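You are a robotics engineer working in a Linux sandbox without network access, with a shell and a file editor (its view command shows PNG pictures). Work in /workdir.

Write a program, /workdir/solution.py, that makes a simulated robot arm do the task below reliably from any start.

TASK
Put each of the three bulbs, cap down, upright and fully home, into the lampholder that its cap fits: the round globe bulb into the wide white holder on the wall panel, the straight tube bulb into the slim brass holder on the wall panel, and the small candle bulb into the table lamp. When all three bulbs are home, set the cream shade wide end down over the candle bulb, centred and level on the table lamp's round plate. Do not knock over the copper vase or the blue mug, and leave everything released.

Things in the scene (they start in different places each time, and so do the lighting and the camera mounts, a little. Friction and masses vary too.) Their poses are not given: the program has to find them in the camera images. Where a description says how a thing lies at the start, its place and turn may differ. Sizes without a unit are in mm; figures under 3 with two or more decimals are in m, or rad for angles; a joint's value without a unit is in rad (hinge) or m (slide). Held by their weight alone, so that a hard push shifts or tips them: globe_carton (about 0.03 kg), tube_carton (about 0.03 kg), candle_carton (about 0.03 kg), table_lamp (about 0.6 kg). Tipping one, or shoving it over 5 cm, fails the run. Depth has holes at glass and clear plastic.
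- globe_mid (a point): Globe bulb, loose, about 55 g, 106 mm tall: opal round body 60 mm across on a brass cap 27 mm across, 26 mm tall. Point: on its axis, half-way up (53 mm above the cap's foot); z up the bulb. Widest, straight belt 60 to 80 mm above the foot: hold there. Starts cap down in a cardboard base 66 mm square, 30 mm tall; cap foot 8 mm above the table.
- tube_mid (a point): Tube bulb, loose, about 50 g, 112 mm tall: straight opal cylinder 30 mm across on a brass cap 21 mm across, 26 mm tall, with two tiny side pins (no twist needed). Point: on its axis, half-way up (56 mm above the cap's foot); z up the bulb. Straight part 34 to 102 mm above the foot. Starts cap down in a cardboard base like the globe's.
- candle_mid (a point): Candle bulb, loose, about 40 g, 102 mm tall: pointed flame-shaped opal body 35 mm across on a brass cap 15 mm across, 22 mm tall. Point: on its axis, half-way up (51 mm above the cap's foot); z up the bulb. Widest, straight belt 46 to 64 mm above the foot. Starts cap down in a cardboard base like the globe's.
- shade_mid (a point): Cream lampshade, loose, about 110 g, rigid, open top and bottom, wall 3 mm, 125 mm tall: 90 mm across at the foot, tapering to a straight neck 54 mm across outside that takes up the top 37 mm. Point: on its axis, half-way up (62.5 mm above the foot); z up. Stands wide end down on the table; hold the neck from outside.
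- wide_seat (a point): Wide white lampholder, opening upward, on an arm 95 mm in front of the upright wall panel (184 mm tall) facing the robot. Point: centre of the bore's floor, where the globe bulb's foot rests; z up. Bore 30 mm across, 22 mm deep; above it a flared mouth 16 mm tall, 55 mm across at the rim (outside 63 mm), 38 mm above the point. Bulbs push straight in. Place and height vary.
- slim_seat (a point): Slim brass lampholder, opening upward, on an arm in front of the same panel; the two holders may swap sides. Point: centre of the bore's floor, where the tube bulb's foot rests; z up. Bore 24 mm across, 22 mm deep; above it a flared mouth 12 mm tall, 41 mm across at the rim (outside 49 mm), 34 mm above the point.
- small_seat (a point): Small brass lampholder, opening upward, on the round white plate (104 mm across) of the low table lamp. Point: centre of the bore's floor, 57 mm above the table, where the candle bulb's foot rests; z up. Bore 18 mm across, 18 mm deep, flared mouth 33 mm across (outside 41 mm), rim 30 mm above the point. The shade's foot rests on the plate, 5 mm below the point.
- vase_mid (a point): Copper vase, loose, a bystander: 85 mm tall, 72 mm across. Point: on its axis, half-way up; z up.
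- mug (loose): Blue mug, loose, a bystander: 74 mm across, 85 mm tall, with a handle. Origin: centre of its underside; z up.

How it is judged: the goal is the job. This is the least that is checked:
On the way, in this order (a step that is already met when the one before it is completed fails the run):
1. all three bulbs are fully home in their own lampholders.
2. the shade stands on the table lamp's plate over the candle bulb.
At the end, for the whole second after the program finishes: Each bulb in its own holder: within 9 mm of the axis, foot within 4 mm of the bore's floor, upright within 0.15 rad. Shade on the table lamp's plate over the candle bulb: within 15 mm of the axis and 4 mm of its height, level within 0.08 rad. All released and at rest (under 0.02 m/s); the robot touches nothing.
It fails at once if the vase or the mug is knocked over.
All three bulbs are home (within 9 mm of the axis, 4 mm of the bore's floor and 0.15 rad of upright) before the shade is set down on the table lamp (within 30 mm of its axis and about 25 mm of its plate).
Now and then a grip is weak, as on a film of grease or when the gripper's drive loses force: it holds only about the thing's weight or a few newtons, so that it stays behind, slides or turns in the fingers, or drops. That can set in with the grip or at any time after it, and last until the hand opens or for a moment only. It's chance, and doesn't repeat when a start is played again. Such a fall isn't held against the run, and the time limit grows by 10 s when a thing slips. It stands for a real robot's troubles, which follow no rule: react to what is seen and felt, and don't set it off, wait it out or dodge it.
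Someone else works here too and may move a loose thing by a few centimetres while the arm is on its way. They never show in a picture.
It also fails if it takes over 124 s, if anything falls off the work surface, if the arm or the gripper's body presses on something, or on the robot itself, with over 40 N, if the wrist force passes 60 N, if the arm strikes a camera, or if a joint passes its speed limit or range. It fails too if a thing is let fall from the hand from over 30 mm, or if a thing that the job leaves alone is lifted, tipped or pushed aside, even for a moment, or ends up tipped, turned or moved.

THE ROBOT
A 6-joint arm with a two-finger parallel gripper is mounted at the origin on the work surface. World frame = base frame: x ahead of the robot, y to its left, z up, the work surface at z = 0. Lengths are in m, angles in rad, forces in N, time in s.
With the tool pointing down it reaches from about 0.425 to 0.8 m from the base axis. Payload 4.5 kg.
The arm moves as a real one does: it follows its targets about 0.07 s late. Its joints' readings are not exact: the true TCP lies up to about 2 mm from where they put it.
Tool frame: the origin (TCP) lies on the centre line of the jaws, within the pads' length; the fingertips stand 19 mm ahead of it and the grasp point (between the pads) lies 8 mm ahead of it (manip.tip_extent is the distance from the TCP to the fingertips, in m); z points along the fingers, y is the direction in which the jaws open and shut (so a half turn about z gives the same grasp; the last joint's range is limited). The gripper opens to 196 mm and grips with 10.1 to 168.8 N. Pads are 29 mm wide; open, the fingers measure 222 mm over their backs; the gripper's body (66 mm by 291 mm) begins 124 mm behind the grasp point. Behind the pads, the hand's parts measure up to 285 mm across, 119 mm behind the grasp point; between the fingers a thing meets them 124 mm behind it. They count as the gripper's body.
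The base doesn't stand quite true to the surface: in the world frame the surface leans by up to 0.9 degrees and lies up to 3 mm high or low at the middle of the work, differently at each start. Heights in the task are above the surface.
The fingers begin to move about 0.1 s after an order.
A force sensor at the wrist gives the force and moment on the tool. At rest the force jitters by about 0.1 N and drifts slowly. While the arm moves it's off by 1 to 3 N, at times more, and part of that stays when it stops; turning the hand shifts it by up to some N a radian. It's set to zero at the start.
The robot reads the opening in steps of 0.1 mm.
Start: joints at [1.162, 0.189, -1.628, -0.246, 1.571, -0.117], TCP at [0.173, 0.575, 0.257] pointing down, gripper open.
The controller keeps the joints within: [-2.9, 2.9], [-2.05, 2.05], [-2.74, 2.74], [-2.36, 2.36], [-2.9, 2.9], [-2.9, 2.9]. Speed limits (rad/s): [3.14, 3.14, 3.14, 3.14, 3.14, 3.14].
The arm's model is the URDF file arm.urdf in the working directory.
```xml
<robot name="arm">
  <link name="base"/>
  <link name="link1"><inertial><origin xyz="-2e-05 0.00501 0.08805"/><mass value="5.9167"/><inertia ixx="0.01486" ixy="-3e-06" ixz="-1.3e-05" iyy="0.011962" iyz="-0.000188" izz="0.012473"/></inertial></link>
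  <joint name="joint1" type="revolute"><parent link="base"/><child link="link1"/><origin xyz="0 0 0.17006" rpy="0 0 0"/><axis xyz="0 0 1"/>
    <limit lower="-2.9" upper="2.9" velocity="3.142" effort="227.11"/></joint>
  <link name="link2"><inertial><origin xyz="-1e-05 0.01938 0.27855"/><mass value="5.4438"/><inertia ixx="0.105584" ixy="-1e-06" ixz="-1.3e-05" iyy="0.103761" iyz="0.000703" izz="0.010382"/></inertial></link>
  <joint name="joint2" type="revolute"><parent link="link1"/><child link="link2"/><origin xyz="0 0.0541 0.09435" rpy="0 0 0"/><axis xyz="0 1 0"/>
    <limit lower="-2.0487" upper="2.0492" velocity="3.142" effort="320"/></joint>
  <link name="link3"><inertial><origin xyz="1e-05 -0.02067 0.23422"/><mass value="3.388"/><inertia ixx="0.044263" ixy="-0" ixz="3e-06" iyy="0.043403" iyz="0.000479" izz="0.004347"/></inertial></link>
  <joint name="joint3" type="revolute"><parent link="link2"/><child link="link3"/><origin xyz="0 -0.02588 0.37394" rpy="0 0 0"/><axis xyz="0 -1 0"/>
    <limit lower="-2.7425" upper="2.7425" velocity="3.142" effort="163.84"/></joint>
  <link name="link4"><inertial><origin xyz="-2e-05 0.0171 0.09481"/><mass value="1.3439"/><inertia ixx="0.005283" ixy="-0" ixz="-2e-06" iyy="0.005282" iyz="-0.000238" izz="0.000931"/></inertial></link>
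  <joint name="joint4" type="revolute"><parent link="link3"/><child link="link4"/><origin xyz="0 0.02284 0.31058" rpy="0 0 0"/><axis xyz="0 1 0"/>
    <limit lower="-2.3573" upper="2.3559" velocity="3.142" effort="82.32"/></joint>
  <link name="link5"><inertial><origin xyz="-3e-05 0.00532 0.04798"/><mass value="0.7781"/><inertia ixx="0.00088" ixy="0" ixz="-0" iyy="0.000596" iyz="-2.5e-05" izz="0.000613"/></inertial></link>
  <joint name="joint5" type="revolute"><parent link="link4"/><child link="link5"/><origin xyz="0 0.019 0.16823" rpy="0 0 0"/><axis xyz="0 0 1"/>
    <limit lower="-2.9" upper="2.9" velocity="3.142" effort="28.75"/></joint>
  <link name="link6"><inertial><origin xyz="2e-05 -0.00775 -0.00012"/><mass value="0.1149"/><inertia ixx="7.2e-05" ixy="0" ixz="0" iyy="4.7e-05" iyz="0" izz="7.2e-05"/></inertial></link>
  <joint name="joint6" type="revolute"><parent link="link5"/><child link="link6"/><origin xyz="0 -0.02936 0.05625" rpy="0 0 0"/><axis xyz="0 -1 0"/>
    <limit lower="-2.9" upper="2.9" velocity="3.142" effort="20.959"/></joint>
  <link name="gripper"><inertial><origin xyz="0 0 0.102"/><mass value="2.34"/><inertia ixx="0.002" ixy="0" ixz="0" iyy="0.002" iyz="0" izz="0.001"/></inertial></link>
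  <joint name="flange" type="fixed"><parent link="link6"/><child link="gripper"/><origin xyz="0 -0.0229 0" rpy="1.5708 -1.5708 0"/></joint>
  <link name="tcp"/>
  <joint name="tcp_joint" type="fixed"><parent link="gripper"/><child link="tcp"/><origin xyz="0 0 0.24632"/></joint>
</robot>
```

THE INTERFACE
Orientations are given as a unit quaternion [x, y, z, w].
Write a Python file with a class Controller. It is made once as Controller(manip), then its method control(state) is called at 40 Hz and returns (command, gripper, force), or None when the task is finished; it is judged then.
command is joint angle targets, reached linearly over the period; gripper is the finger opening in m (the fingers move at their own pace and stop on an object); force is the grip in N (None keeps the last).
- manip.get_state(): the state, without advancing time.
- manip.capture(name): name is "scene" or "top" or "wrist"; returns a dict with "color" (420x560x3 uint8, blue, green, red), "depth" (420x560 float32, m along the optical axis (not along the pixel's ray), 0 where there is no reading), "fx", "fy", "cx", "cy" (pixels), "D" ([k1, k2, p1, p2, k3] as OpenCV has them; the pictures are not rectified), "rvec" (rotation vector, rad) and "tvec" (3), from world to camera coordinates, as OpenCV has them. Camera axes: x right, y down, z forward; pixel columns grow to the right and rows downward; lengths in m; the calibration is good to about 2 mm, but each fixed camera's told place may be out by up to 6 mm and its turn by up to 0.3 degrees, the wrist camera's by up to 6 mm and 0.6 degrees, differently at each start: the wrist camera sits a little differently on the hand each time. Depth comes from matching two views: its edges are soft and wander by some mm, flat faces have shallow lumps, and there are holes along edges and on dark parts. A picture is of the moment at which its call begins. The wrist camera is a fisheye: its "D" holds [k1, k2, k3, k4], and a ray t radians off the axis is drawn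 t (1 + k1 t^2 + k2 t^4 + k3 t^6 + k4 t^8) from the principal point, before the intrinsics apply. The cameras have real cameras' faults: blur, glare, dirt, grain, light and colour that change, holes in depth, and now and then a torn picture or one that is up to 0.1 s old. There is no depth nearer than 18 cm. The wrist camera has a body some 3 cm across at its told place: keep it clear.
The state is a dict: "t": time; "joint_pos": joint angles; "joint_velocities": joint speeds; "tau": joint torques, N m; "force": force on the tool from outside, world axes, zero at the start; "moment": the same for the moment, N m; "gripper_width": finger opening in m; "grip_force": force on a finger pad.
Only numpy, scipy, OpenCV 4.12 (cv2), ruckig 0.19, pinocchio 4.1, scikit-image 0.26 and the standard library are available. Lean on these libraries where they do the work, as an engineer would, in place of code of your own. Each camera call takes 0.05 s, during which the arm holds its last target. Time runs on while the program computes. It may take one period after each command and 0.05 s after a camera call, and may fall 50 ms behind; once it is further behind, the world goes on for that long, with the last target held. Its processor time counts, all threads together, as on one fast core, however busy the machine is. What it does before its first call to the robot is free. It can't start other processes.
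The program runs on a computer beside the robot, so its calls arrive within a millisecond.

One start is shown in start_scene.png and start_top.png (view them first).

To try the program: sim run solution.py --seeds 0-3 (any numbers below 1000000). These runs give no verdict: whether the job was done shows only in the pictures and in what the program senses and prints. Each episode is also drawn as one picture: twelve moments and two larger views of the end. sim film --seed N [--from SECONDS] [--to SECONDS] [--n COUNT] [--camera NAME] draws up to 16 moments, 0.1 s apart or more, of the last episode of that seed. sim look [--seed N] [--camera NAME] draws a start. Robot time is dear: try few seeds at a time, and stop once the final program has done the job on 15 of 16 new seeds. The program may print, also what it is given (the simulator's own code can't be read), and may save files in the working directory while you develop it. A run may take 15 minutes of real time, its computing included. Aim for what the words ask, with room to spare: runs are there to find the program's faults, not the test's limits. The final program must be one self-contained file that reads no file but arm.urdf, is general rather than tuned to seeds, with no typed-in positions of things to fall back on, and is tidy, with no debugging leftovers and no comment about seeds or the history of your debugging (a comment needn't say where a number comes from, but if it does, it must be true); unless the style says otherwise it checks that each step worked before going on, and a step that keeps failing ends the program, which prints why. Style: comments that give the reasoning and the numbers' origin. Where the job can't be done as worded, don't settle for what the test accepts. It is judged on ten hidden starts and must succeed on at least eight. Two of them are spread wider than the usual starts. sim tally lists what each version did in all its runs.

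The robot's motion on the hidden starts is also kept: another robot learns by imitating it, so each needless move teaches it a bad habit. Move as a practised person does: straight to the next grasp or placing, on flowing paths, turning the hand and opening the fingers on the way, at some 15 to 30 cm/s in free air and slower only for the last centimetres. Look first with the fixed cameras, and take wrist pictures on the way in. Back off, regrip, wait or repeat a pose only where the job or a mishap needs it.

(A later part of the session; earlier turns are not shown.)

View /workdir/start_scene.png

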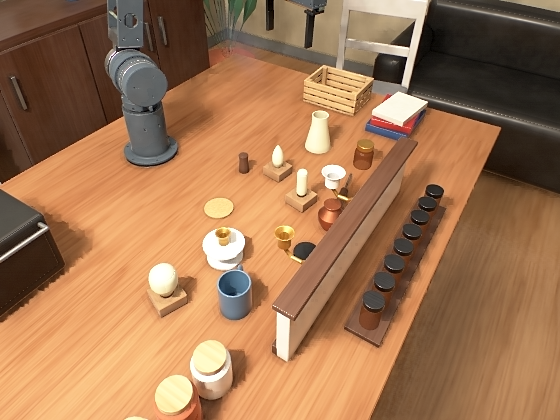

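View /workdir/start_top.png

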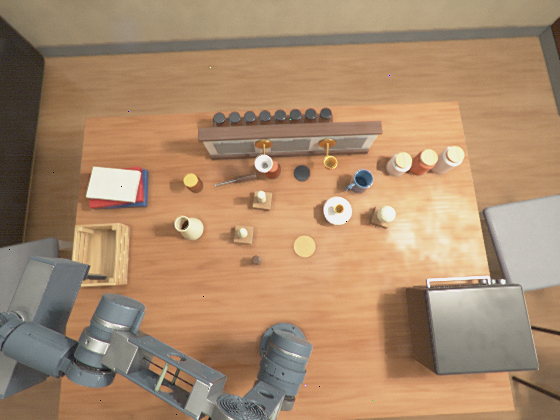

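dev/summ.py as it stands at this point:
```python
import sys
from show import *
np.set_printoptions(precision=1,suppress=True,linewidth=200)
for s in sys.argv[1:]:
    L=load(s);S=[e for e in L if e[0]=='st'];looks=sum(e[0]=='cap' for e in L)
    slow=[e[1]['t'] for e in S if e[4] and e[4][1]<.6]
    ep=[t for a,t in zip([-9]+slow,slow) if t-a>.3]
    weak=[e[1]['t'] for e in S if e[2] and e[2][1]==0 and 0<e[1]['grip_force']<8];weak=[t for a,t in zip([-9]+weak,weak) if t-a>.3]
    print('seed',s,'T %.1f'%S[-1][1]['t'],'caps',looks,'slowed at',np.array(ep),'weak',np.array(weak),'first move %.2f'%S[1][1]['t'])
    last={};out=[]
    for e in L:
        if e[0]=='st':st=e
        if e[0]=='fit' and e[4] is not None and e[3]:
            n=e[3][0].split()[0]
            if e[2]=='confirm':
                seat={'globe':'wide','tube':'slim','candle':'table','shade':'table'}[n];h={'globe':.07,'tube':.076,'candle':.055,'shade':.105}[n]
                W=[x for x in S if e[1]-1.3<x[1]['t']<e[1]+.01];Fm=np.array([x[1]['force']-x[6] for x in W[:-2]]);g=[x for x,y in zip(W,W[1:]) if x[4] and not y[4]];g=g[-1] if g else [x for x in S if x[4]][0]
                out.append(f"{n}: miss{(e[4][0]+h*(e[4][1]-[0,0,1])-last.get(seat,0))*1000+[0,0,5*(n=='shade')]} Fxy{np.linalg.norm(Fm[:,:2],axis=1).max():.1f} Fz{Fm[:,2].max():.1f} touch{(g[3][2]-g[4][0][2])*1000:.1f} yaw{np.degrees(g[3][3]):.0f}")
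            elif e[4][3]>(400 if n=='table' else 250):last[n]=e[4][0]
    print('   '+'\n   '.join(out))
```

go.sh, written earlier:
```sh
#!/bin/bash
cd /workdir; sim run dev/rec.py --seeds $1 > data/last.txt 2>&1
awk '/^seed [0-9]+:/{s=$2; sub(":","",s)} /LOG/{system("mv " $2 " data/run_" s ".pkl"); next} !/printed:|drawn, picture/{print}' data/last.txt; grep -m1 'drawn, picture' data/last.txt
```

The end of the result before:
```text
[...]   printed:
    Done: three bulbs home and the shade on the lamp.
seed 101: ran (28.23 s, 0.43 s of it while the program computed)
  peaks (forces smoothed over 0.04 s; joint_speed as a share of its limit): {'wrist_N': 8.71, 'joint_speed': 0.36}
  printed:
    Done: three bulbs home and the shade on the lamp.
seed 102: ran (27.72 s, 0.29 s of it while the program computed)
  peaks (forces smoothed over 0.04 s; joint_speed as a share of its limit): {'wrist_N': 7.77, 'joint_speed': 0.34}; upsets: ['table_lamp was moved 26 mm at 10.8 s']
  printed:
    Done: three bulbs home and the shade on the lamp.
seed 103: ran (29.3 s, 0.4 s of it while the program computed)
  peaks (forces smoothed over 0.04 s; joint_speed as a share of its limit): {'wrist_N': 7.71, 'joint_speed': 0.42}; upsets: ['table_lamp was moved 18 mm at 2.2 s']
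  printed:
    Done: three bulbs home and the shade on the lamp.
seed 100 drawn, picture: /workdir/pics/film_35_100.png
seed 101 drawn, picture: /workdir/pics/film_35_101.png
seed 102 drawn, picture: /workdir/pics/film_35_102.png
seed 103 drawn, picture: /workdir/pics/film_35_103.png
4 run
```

```bash
cd /workdir && sim run solution.py --seeds 104-107; cat > dev/ends.py <<'E'
import sys,glob,cv2,numpy as np
ims=[]
for s in sys.argv[1:]:
    f=sorted(glob.glob(f'/workdir/pics/film_*_{s}.png'))[-1];im=cv2.imread(f)
    a=cv2.resize(im[450:675,900:1200][30:200,60:260],(530,450),interpolation=cv2.INTER_CUBIC)
    b=cv2.resize(im[675:,600:][90:330,140:460],(600,450),interpolation=cv2.INTER_CUBIC)
    r=np.hstack([a,b,im[675:,:600]]);cv2.putText(r,s,(5,30),0,1,(0,255,0),2);ims.append(r)
cv2.imwrite('/workdir/pics/t.png',np.vstack(ims))
E
python3 dev/ends.py 100 101 102 103
```

View /workdir/pics/t.png

```text
seed 104: ran (29.12 s, 0.59 s of it while the program computed)
  peaks (forces smoothed over 0.04 s; joint_speed as a share of its limit): {'wrist_N': 8.18, 'joint_speed': 0.4}
  printed:
    Done: three bulbs home and the shade on the lamp.
seed 105: ran (28.36 s, 0.41 s of it while the program computed)
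  peaks (forces smoothed over 0.04 s; joint_speed as a share of its limit): {'wrist_N': 8.13, 'joint_speed': 0.35}; upsets: ['table_lamp was moved 29 mm at 15.8 s']
  printed:
    Done: three bulbs home and the shade on the lamp.
seed 106: ran (28.35 s, 0.8 s of it while the program computed)
  peaks (forces smoothed over 0.04 s; joint_speed as a share of its limit): {'wrist_N': 8.02, 'joint_speed': 0.33}
  printed:
    Done: three bulbs home and the shade on the lamp.
seed 107: ran (31.92 s, 0.69 s of it while the program computed)
  peaks (forces smoothed over 0.04 s; joint_speed as a share of its limit): {'wrist_N': 22.41, 'joint_speed': 0.34}
  printed:
    23.8 s, shade: the grip is weak
    Done: three bulbs home and the shade on the lamp.
seed 104 drawn, picture: /workdir/pics/film_39_104.png
seed 105 drawn, picture: /workdir/pics/film_39_105.png
seed 106 drawn, picture: /workdir/pics/film_39_106.png
seed 107 drawn, picture: /workdir/pics/film_39_107.png
4 run
```

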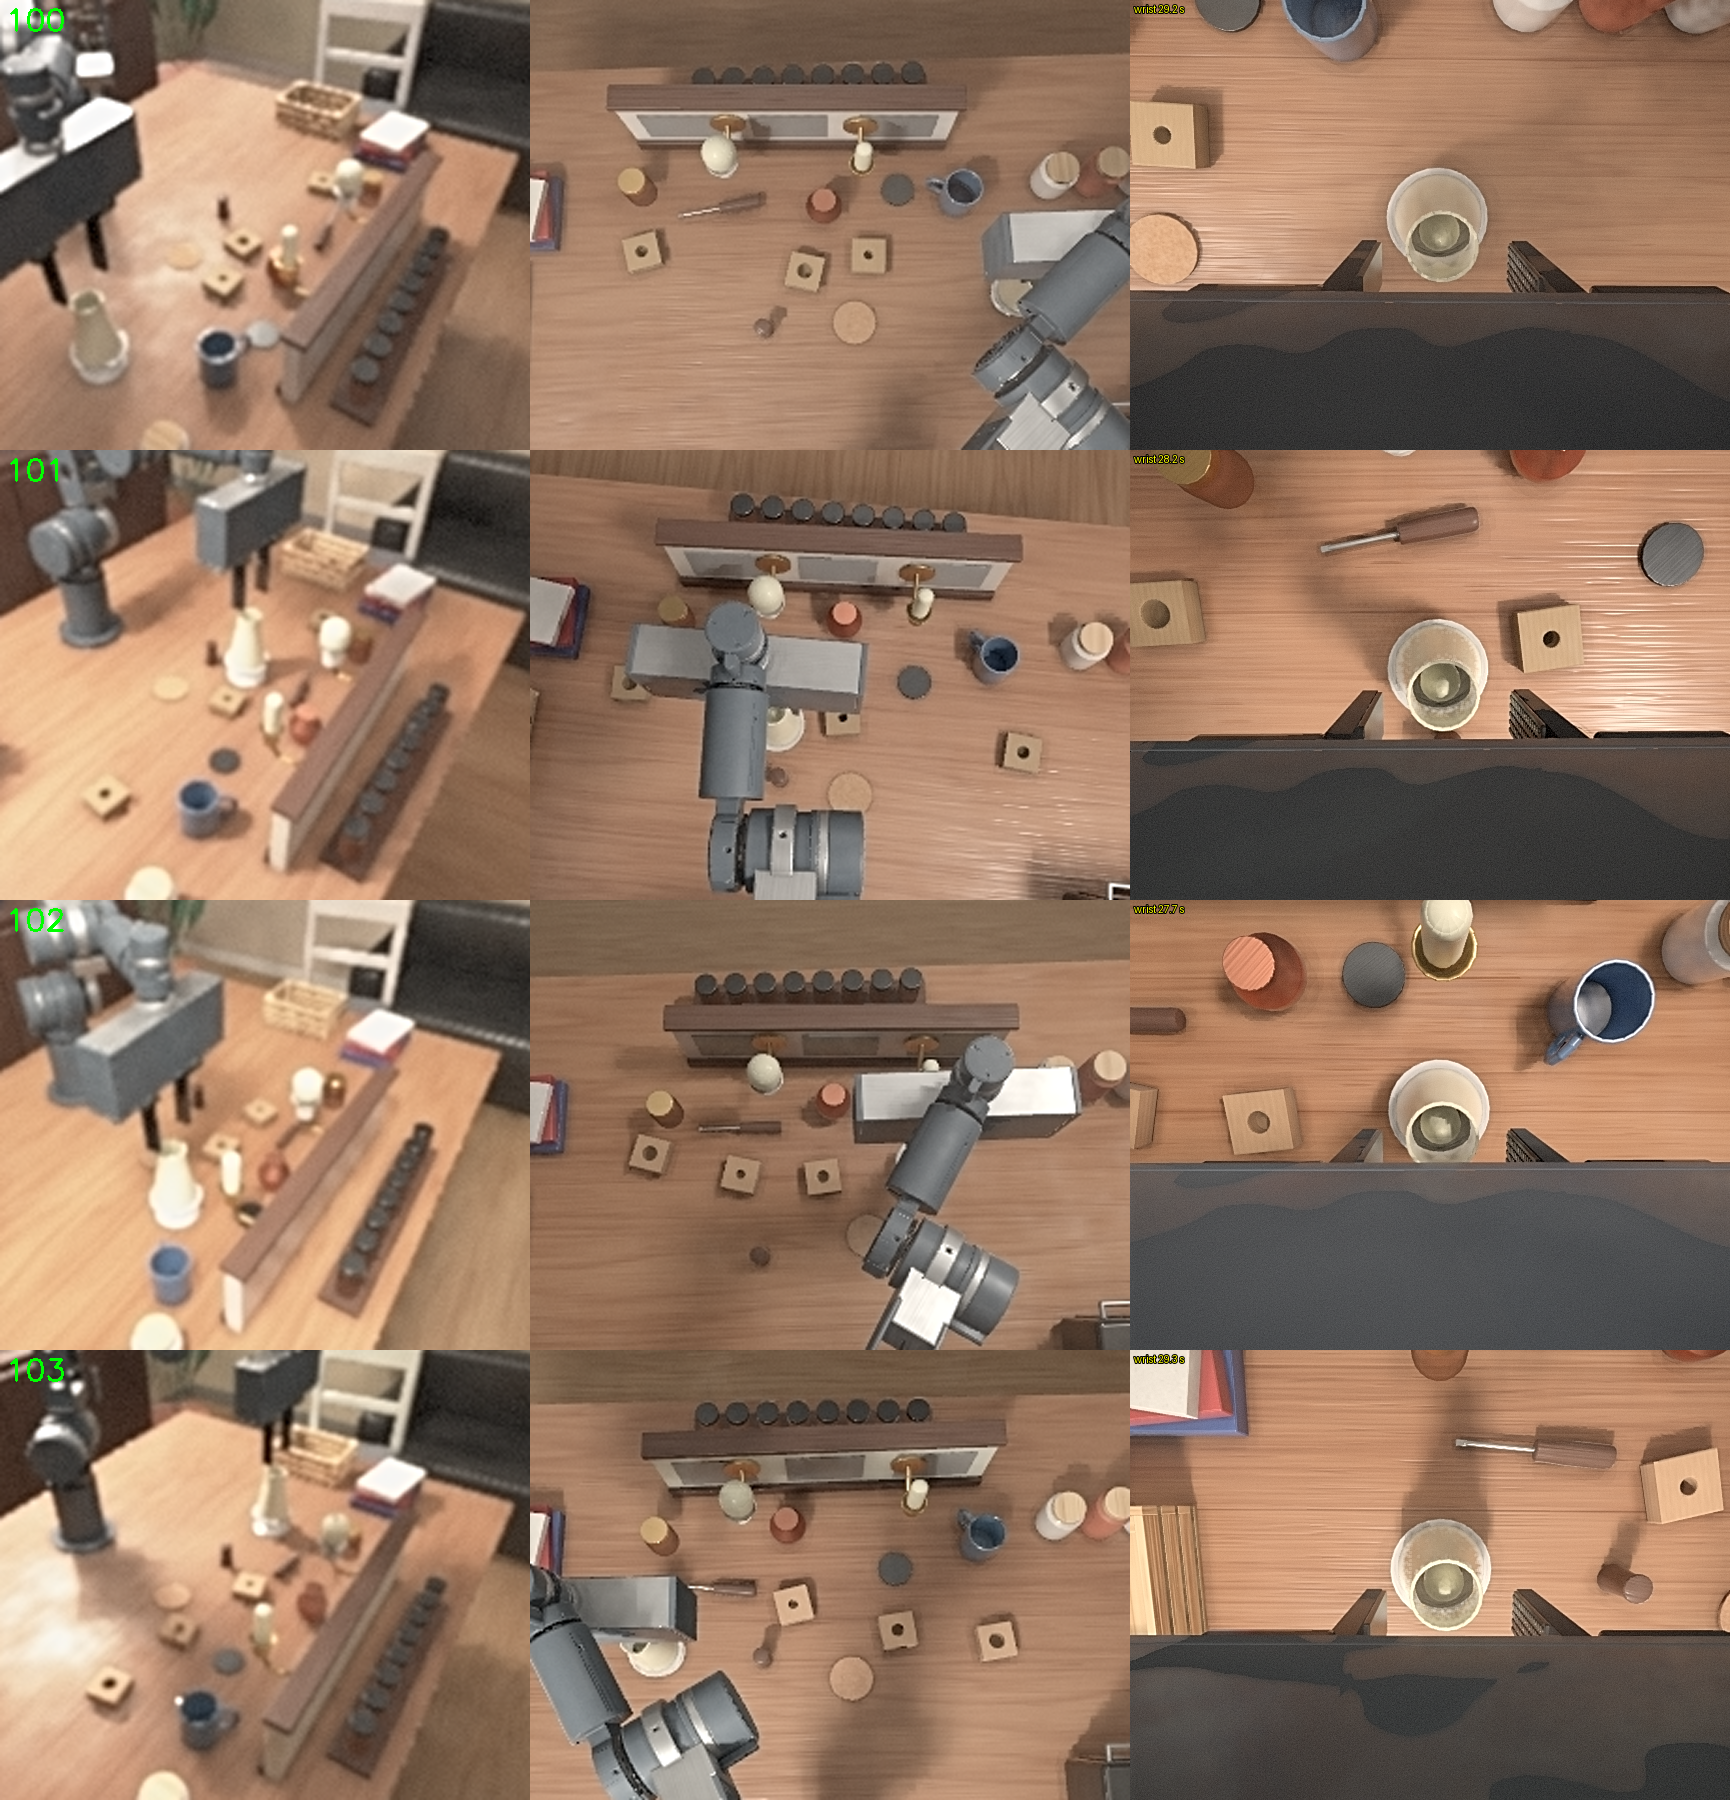

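```bash
cd /workdir && sim film --seed 107 --from 23.3 --to 26.3 --n 16 --camera wrist; python3 dev/ends.py 104 105 106 107
```

```text
picture: /workdir/pics/part_0_107.png
```

View /workdir/pics/part_0_107.png

View /workdir/pics/t.png

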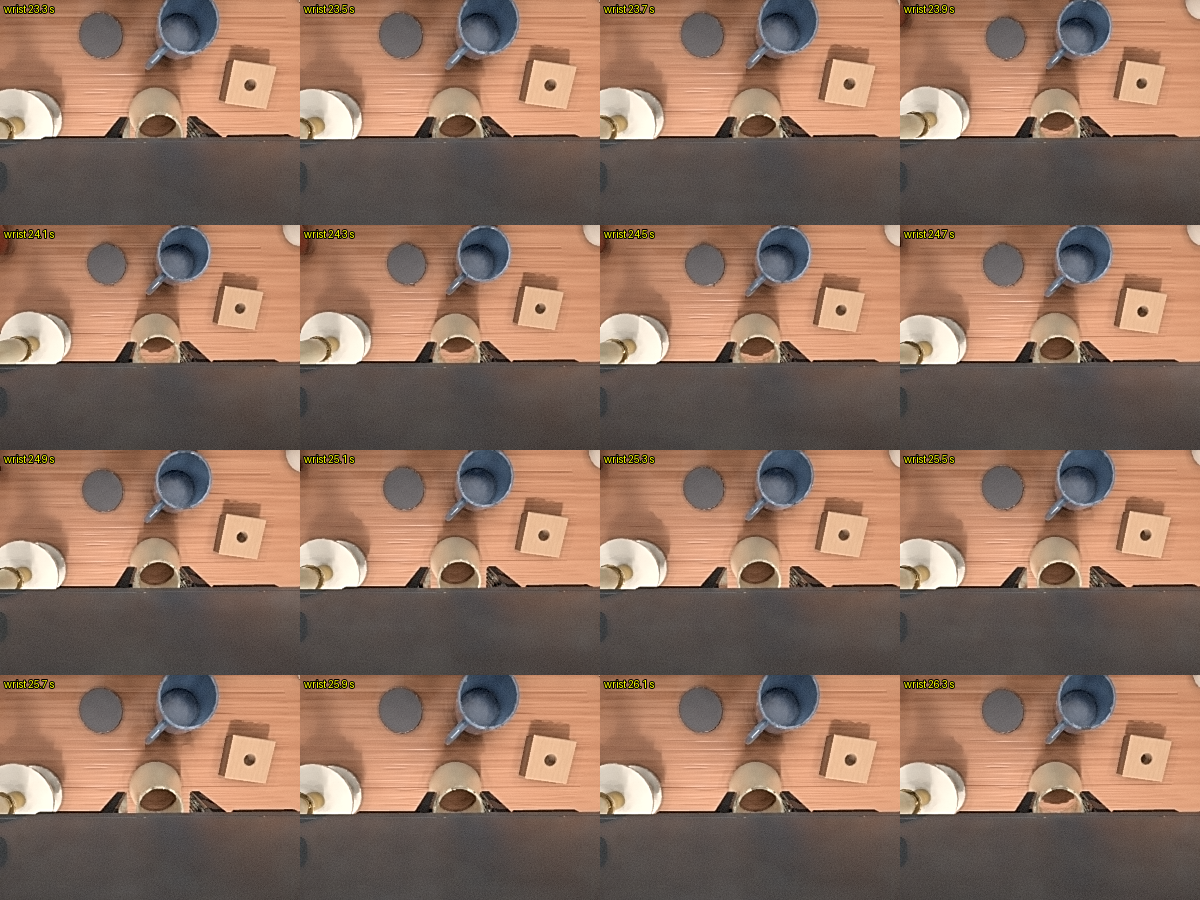

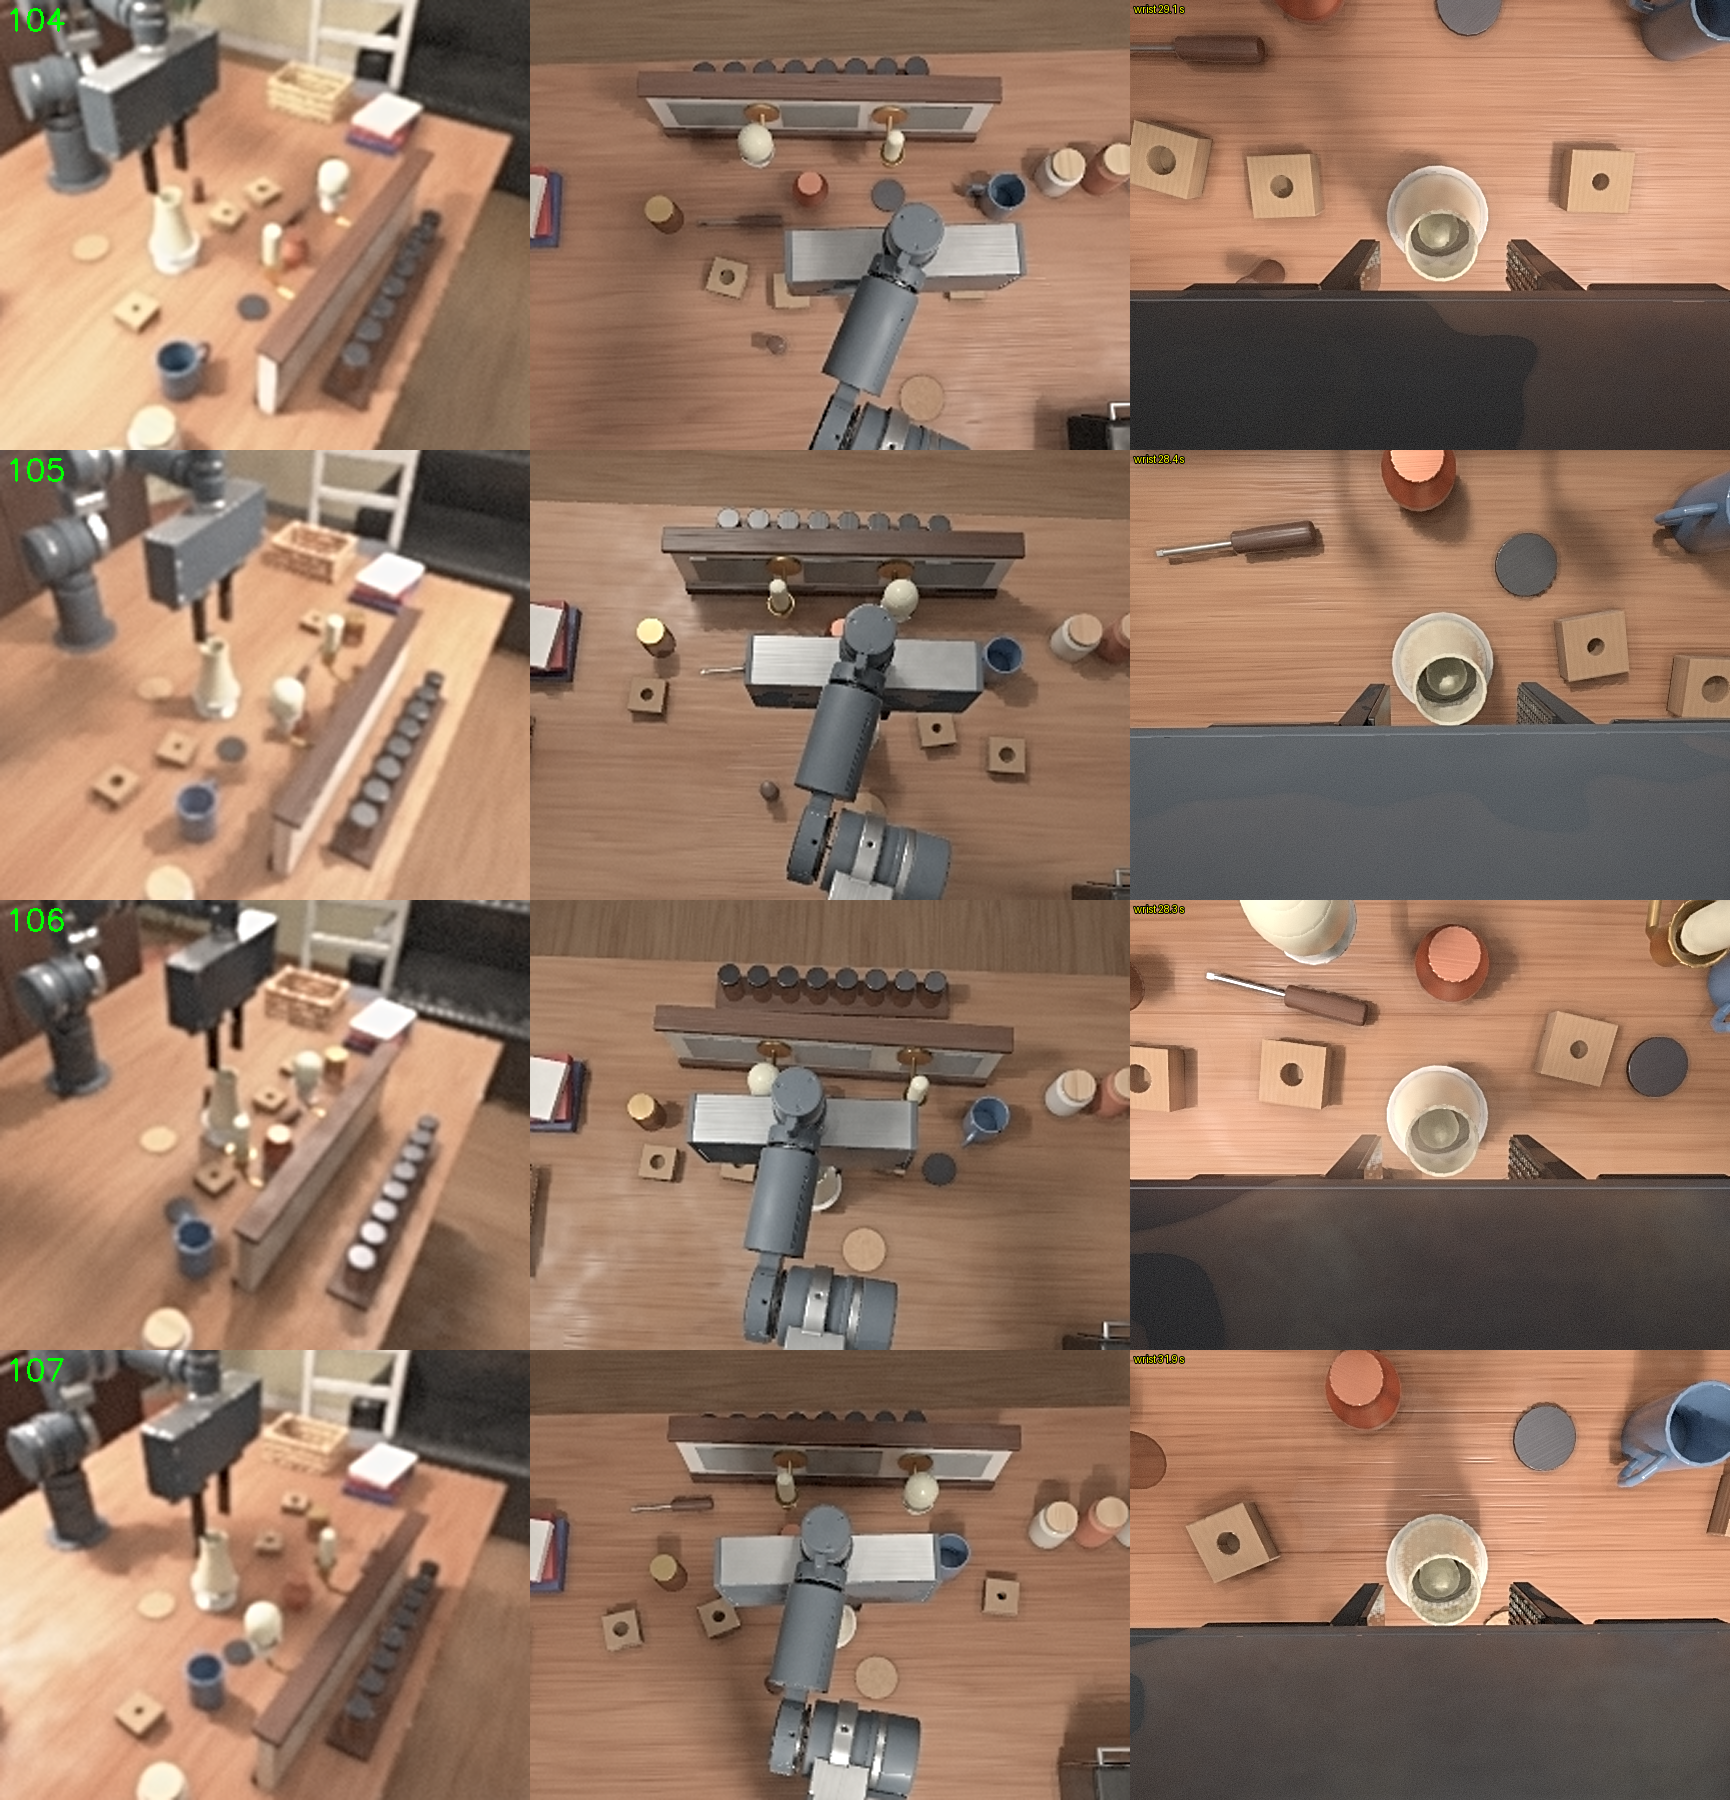

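```bash
cd /workdir && cp pics/film_39_107.png pics/keep107.png; dev/go.sh 107; cd dev; python3 summ.py 107; cd ..; sim run solution.py --seeds 108-111;  python3 dev/ends.py 108 109 110 111
```

View /workdir/pics/t.png

```text
seed 107: ran (28.95 s, 0.28 s of it while the program computed)
  peaks (forces smoothed over 0.04 s; joint_speed as a share of its limit): {'wrist_N': 7.87, 'joint_speed': 0.34}
    Done: three bulbs home and the shade on the lamp.
1 run
seed 107 drawn, picture: /workdir/pics/film_40_107.png
seed 107 T 27.6 caps 35 slowed at [] weak [] first move 0.45
   globe: miss[-0.2 -0.4  0. ] Fxy2.6 Fz6.0 touch-1.5 yaw0
   candle: miss[ 1.7  0.2 -1.5] Fxy1.8 Fz9.0 touch-1.7 yaw0
   tube: miss[-0.1 -0.7  0.6] Fxy1.9 Fz6.8 touch-0.8 yaw0
   shade: miss[ 0.2 -0.4 -0.2] Fxy1.7 Fz6.8 touch-1.4 yaw0
seed 108: ran (28.86 s, 0.38 s of it while the program computed)
  peaks (forces smoothed over 0.04 s; joint_speed as a share of its limit): {'wrist_N': 8.8, 'joint_speed': 0.36}; upsets: ['table_lamp was moved 27 mm at 6.3 s']
  printed:
    Done: three bulbs home and the shade on the lamp.
seed 109: ran (28.42 s, 0.37 s of it while the program computed)
  peaks (forces smoothed over 0.04 s; joint_speed as a share of its limit): {'wrist_N': 7.76, 'joint_speed': 0.37}
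  printed:
    Done: three bulbs home and the shade on the lamp.
seed 110: ran (29.49 s, 0.37 s of it while the program computed)
  peaks (forces smoothed over 0.04 s; joint_speed as a share of its limit): {'wrist_N': 7.9, 'joint_speed': 0.37}
  printed:
    Done: three bulbs home and the shade on the lamp.
seed 111: ran (30.09 s, 0.29 s of it while the program computed)
  peaks (forces smoothed over 0.04 s; joint_speed as a share of its limit): {'wrist_N': 8.05, 'joint_speed': 0.34}
  printed:
    4.0 s, candle bulb: the grip is weak
    Done: three bulbs home and the shade on the lamp.
seed 108 drawn, picture: /workdir/pics/film_44_108.png
seed 109 drawn, picture: /workdir/pics/film_44_109.png
seed 110 drawn, picture: /workdir/pics/film_44_110.png
seed 111 drawn, picture: /workdir/pics/film_44_111.png
4 run
```

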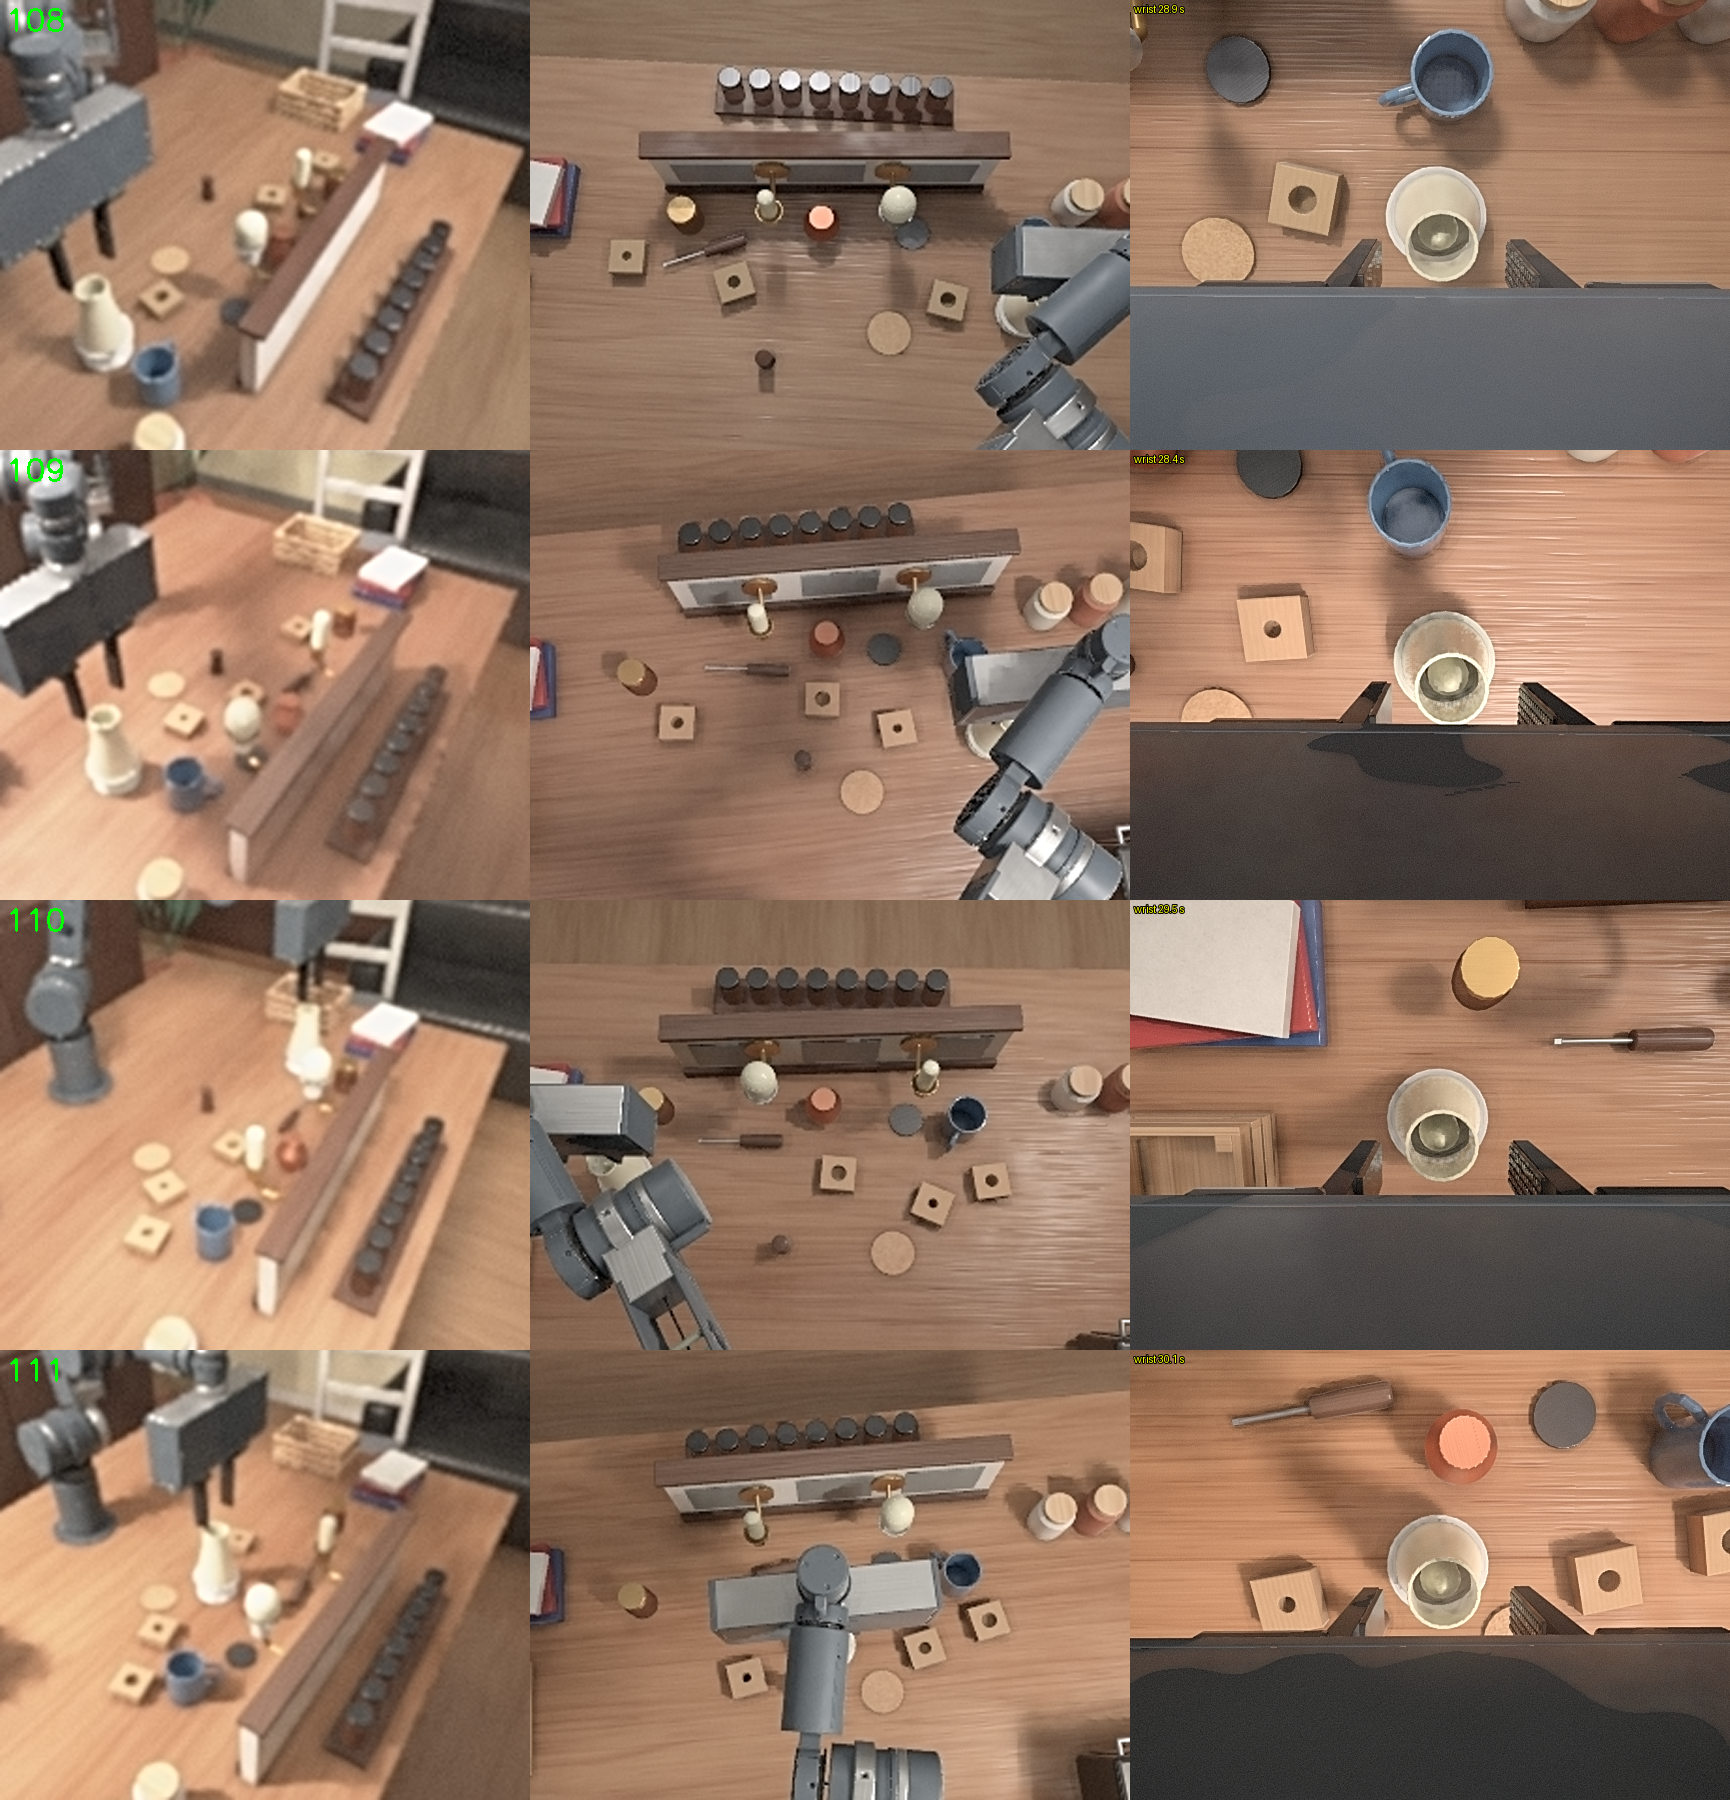

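```bash
cd /workdir && sim run solution.py --seeds 112-115;  python3 dev/ends.py 112 113 114 115; sim tally
```

View /workdir/pics/t.png

```text
seed 112: ran (29.88 s, 0.41 s of it while the program computed)
  peaks (forces smoothed over 0.04 s; joint_speed as a share of its limit): {'wrist_N': 7.96, 'joint_speed': 0.36}
  printed:
    Done: three bulbs home and the shade on the lamp.
seed 113: ran (29.25 s, 0.35 s of it while the program computed)
  peaks (forces smoothed over 0.04 s; joint_speed as a share of its limit): {'wrist_N': 7.86, 'joint_speed': 0.38}
  printed:
    Done: three bulbs home and the shade on the lamp.
seed 114: ran (28.87 s, 0.42 s of it while the program computed)
  peaks (forces smoothed over 0.04 s; joint_speed as a share of its limit): {'wrist_N': 7.84, 'joint_speed': 0.39}
  printed:
    Done: three bulbs home and the shade on the lamp.
seed 115: ran (28.31 s, 0.43 s of it while the program computed)
  peaks (forces smoothed over 0.04 s; joint_speed as a share of its limit): {'wrist_N': 8.12, 'joint_speed': 0.38}
  printed:
    Done: three bulbs home and the shade on the lamp.
seed 112 drawn, picture: /workdir/pics/film_48_112.png
seed 113 drawn, picture: /workdir/pics/film_48_113.png
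seed 114 drawn, picture: /workdir/pics/film_48_114.png
seed 115 drawn, picture: /workdir/pics/film_48_115.png
4 run
version 1, dev/probe0.py: 2 runs, on seeds 0-1; peak wrist force 0 N, highest fall 0 mm, largest shift of a thing to be left alone 0 mm
version 2, dev/probe1.py: 4 runs, on seeds 2-5; peak wrist force 8 N, highest fall 0 mm, largest shift of a thing to be left alone 0 mm
version 3, dev/rec.py: 1 runs, on seeds 2; peak wrist force 16 N, highest fall 0 mm, largest shift of a thing to be left alone 0 mm
version 4, dev/rec.py: 4 runs, on seeds 2-5; peak wrist force 8 N, highest fall 0 mm, largest shift of a thing to be left alone 0 mm
version 5, dev/rec.py: 8 runs, on seeds 4-10; peak wrist force 8 N, highest fall 0 mm, largest shift of a thing to be left alone 1 mm
version 6, dev/inj.py: 8 runs, on seeds 5-7,10-12; peak wrist force 13 N, highest fall 124 mm, largest shift of a thing to be left alone 92 mm
version 7, dev/rec.py: 5 runs, on seeds 11-14,107; peak wrist force 10 N, highest fall 0 mm, largest shift of a thing to be left alone 0 mm
version 8, solution.py as it stands: 16 runs, on seeds 100-115; peak wrist force 22 N, highest fall 0 mm, largest shift of a thing to be left alone 1 mm
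```

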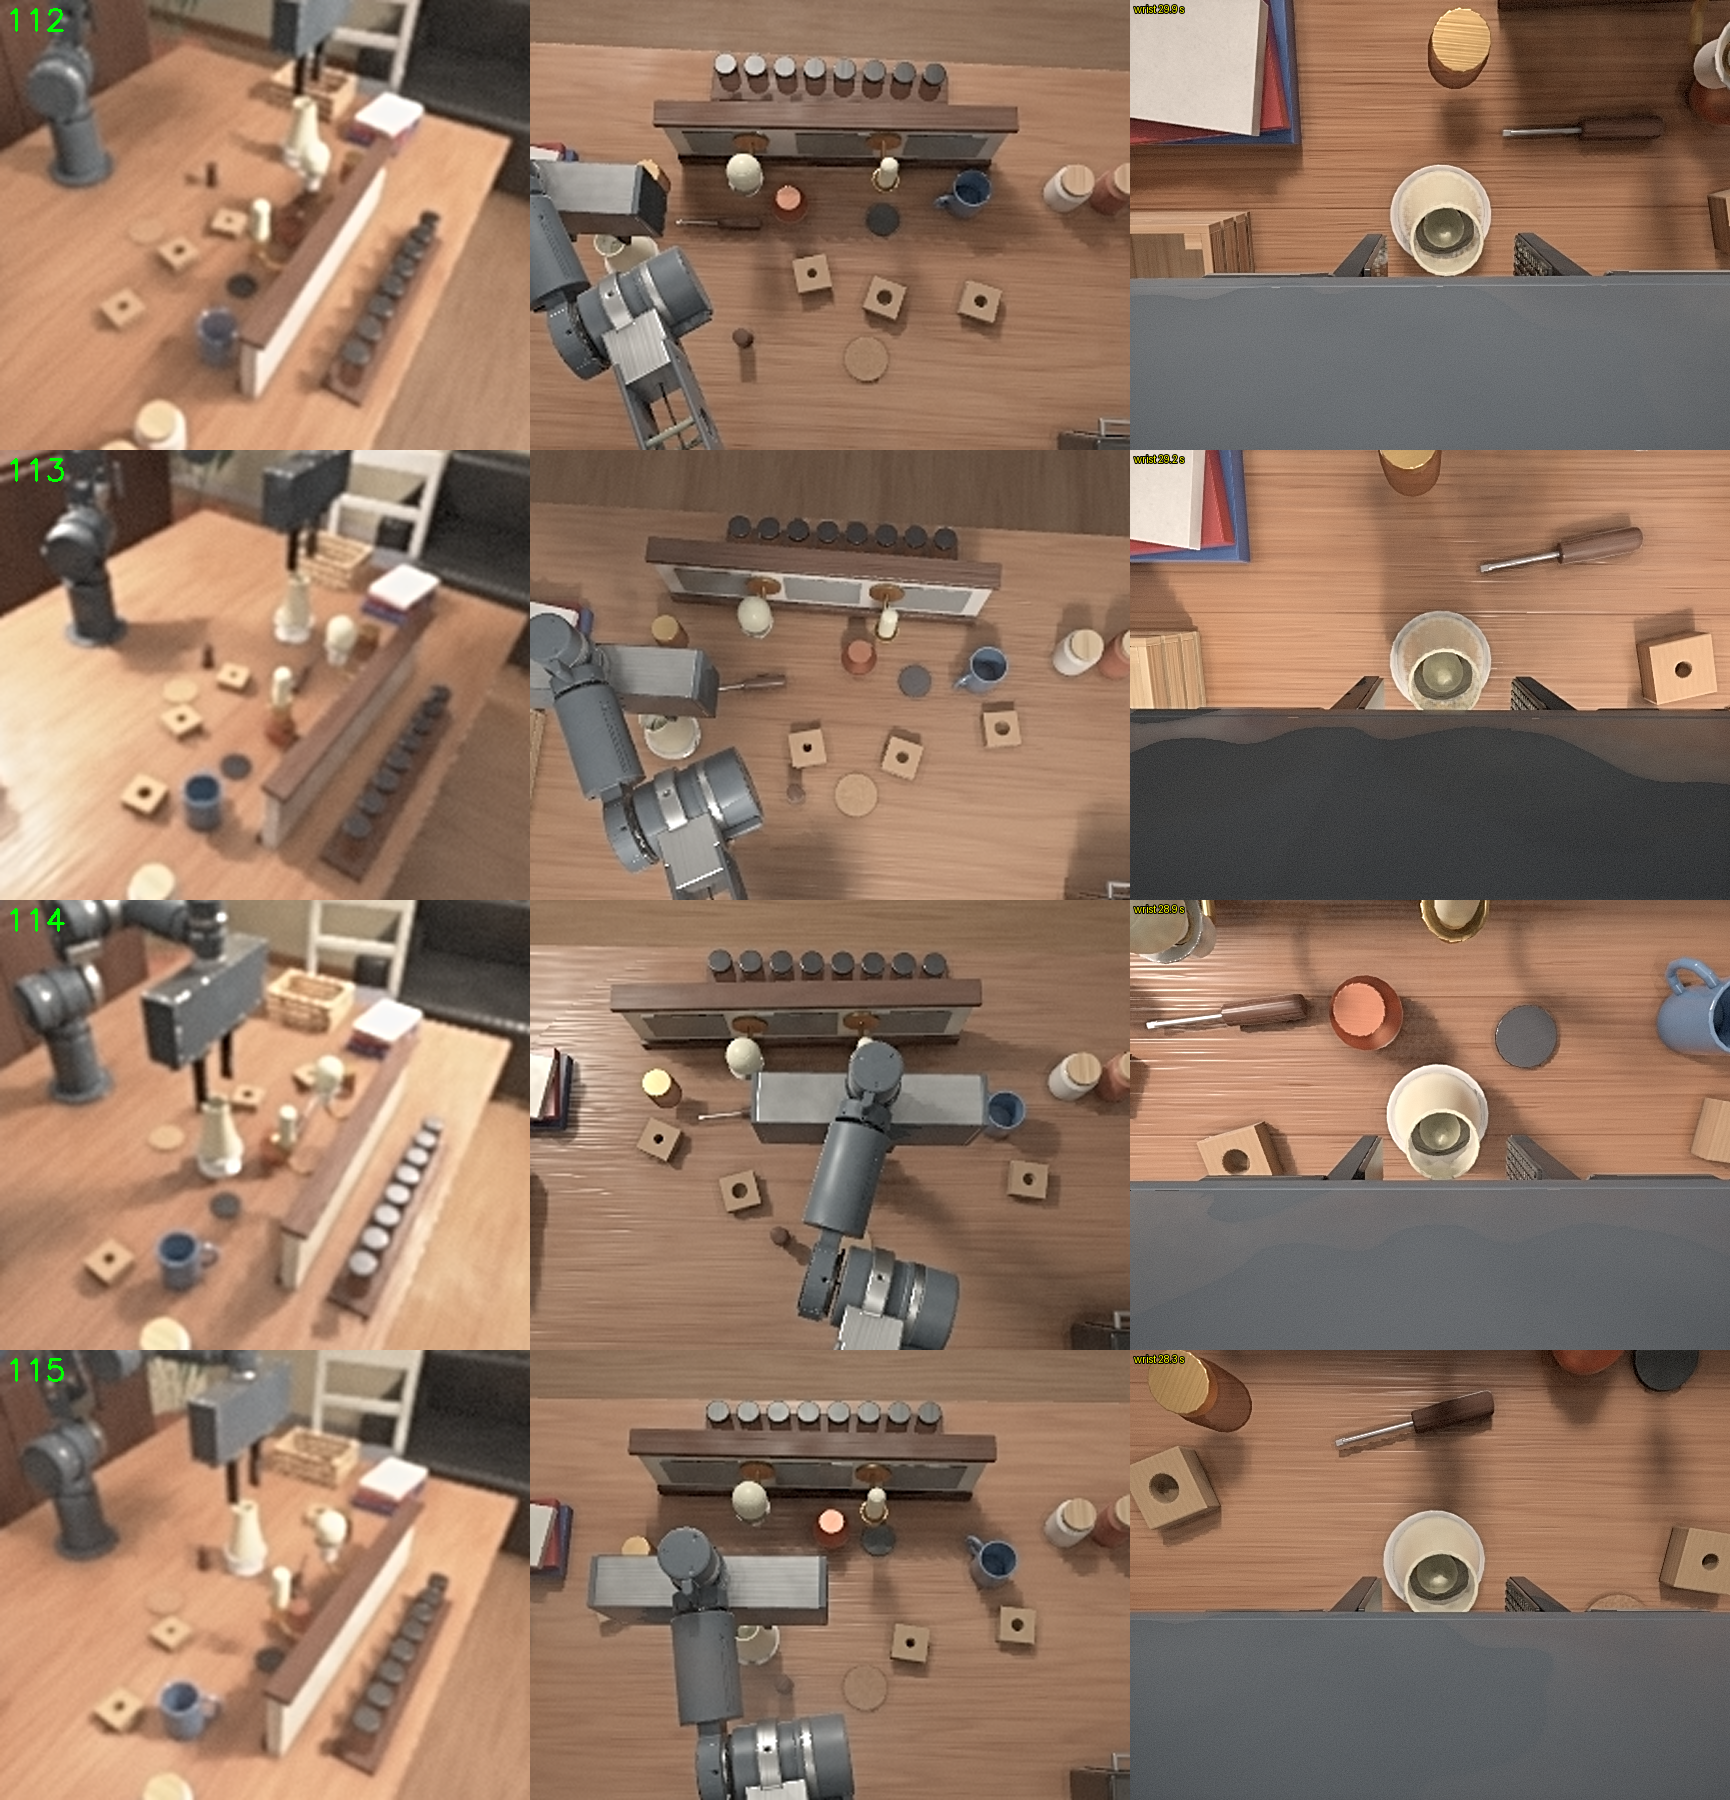

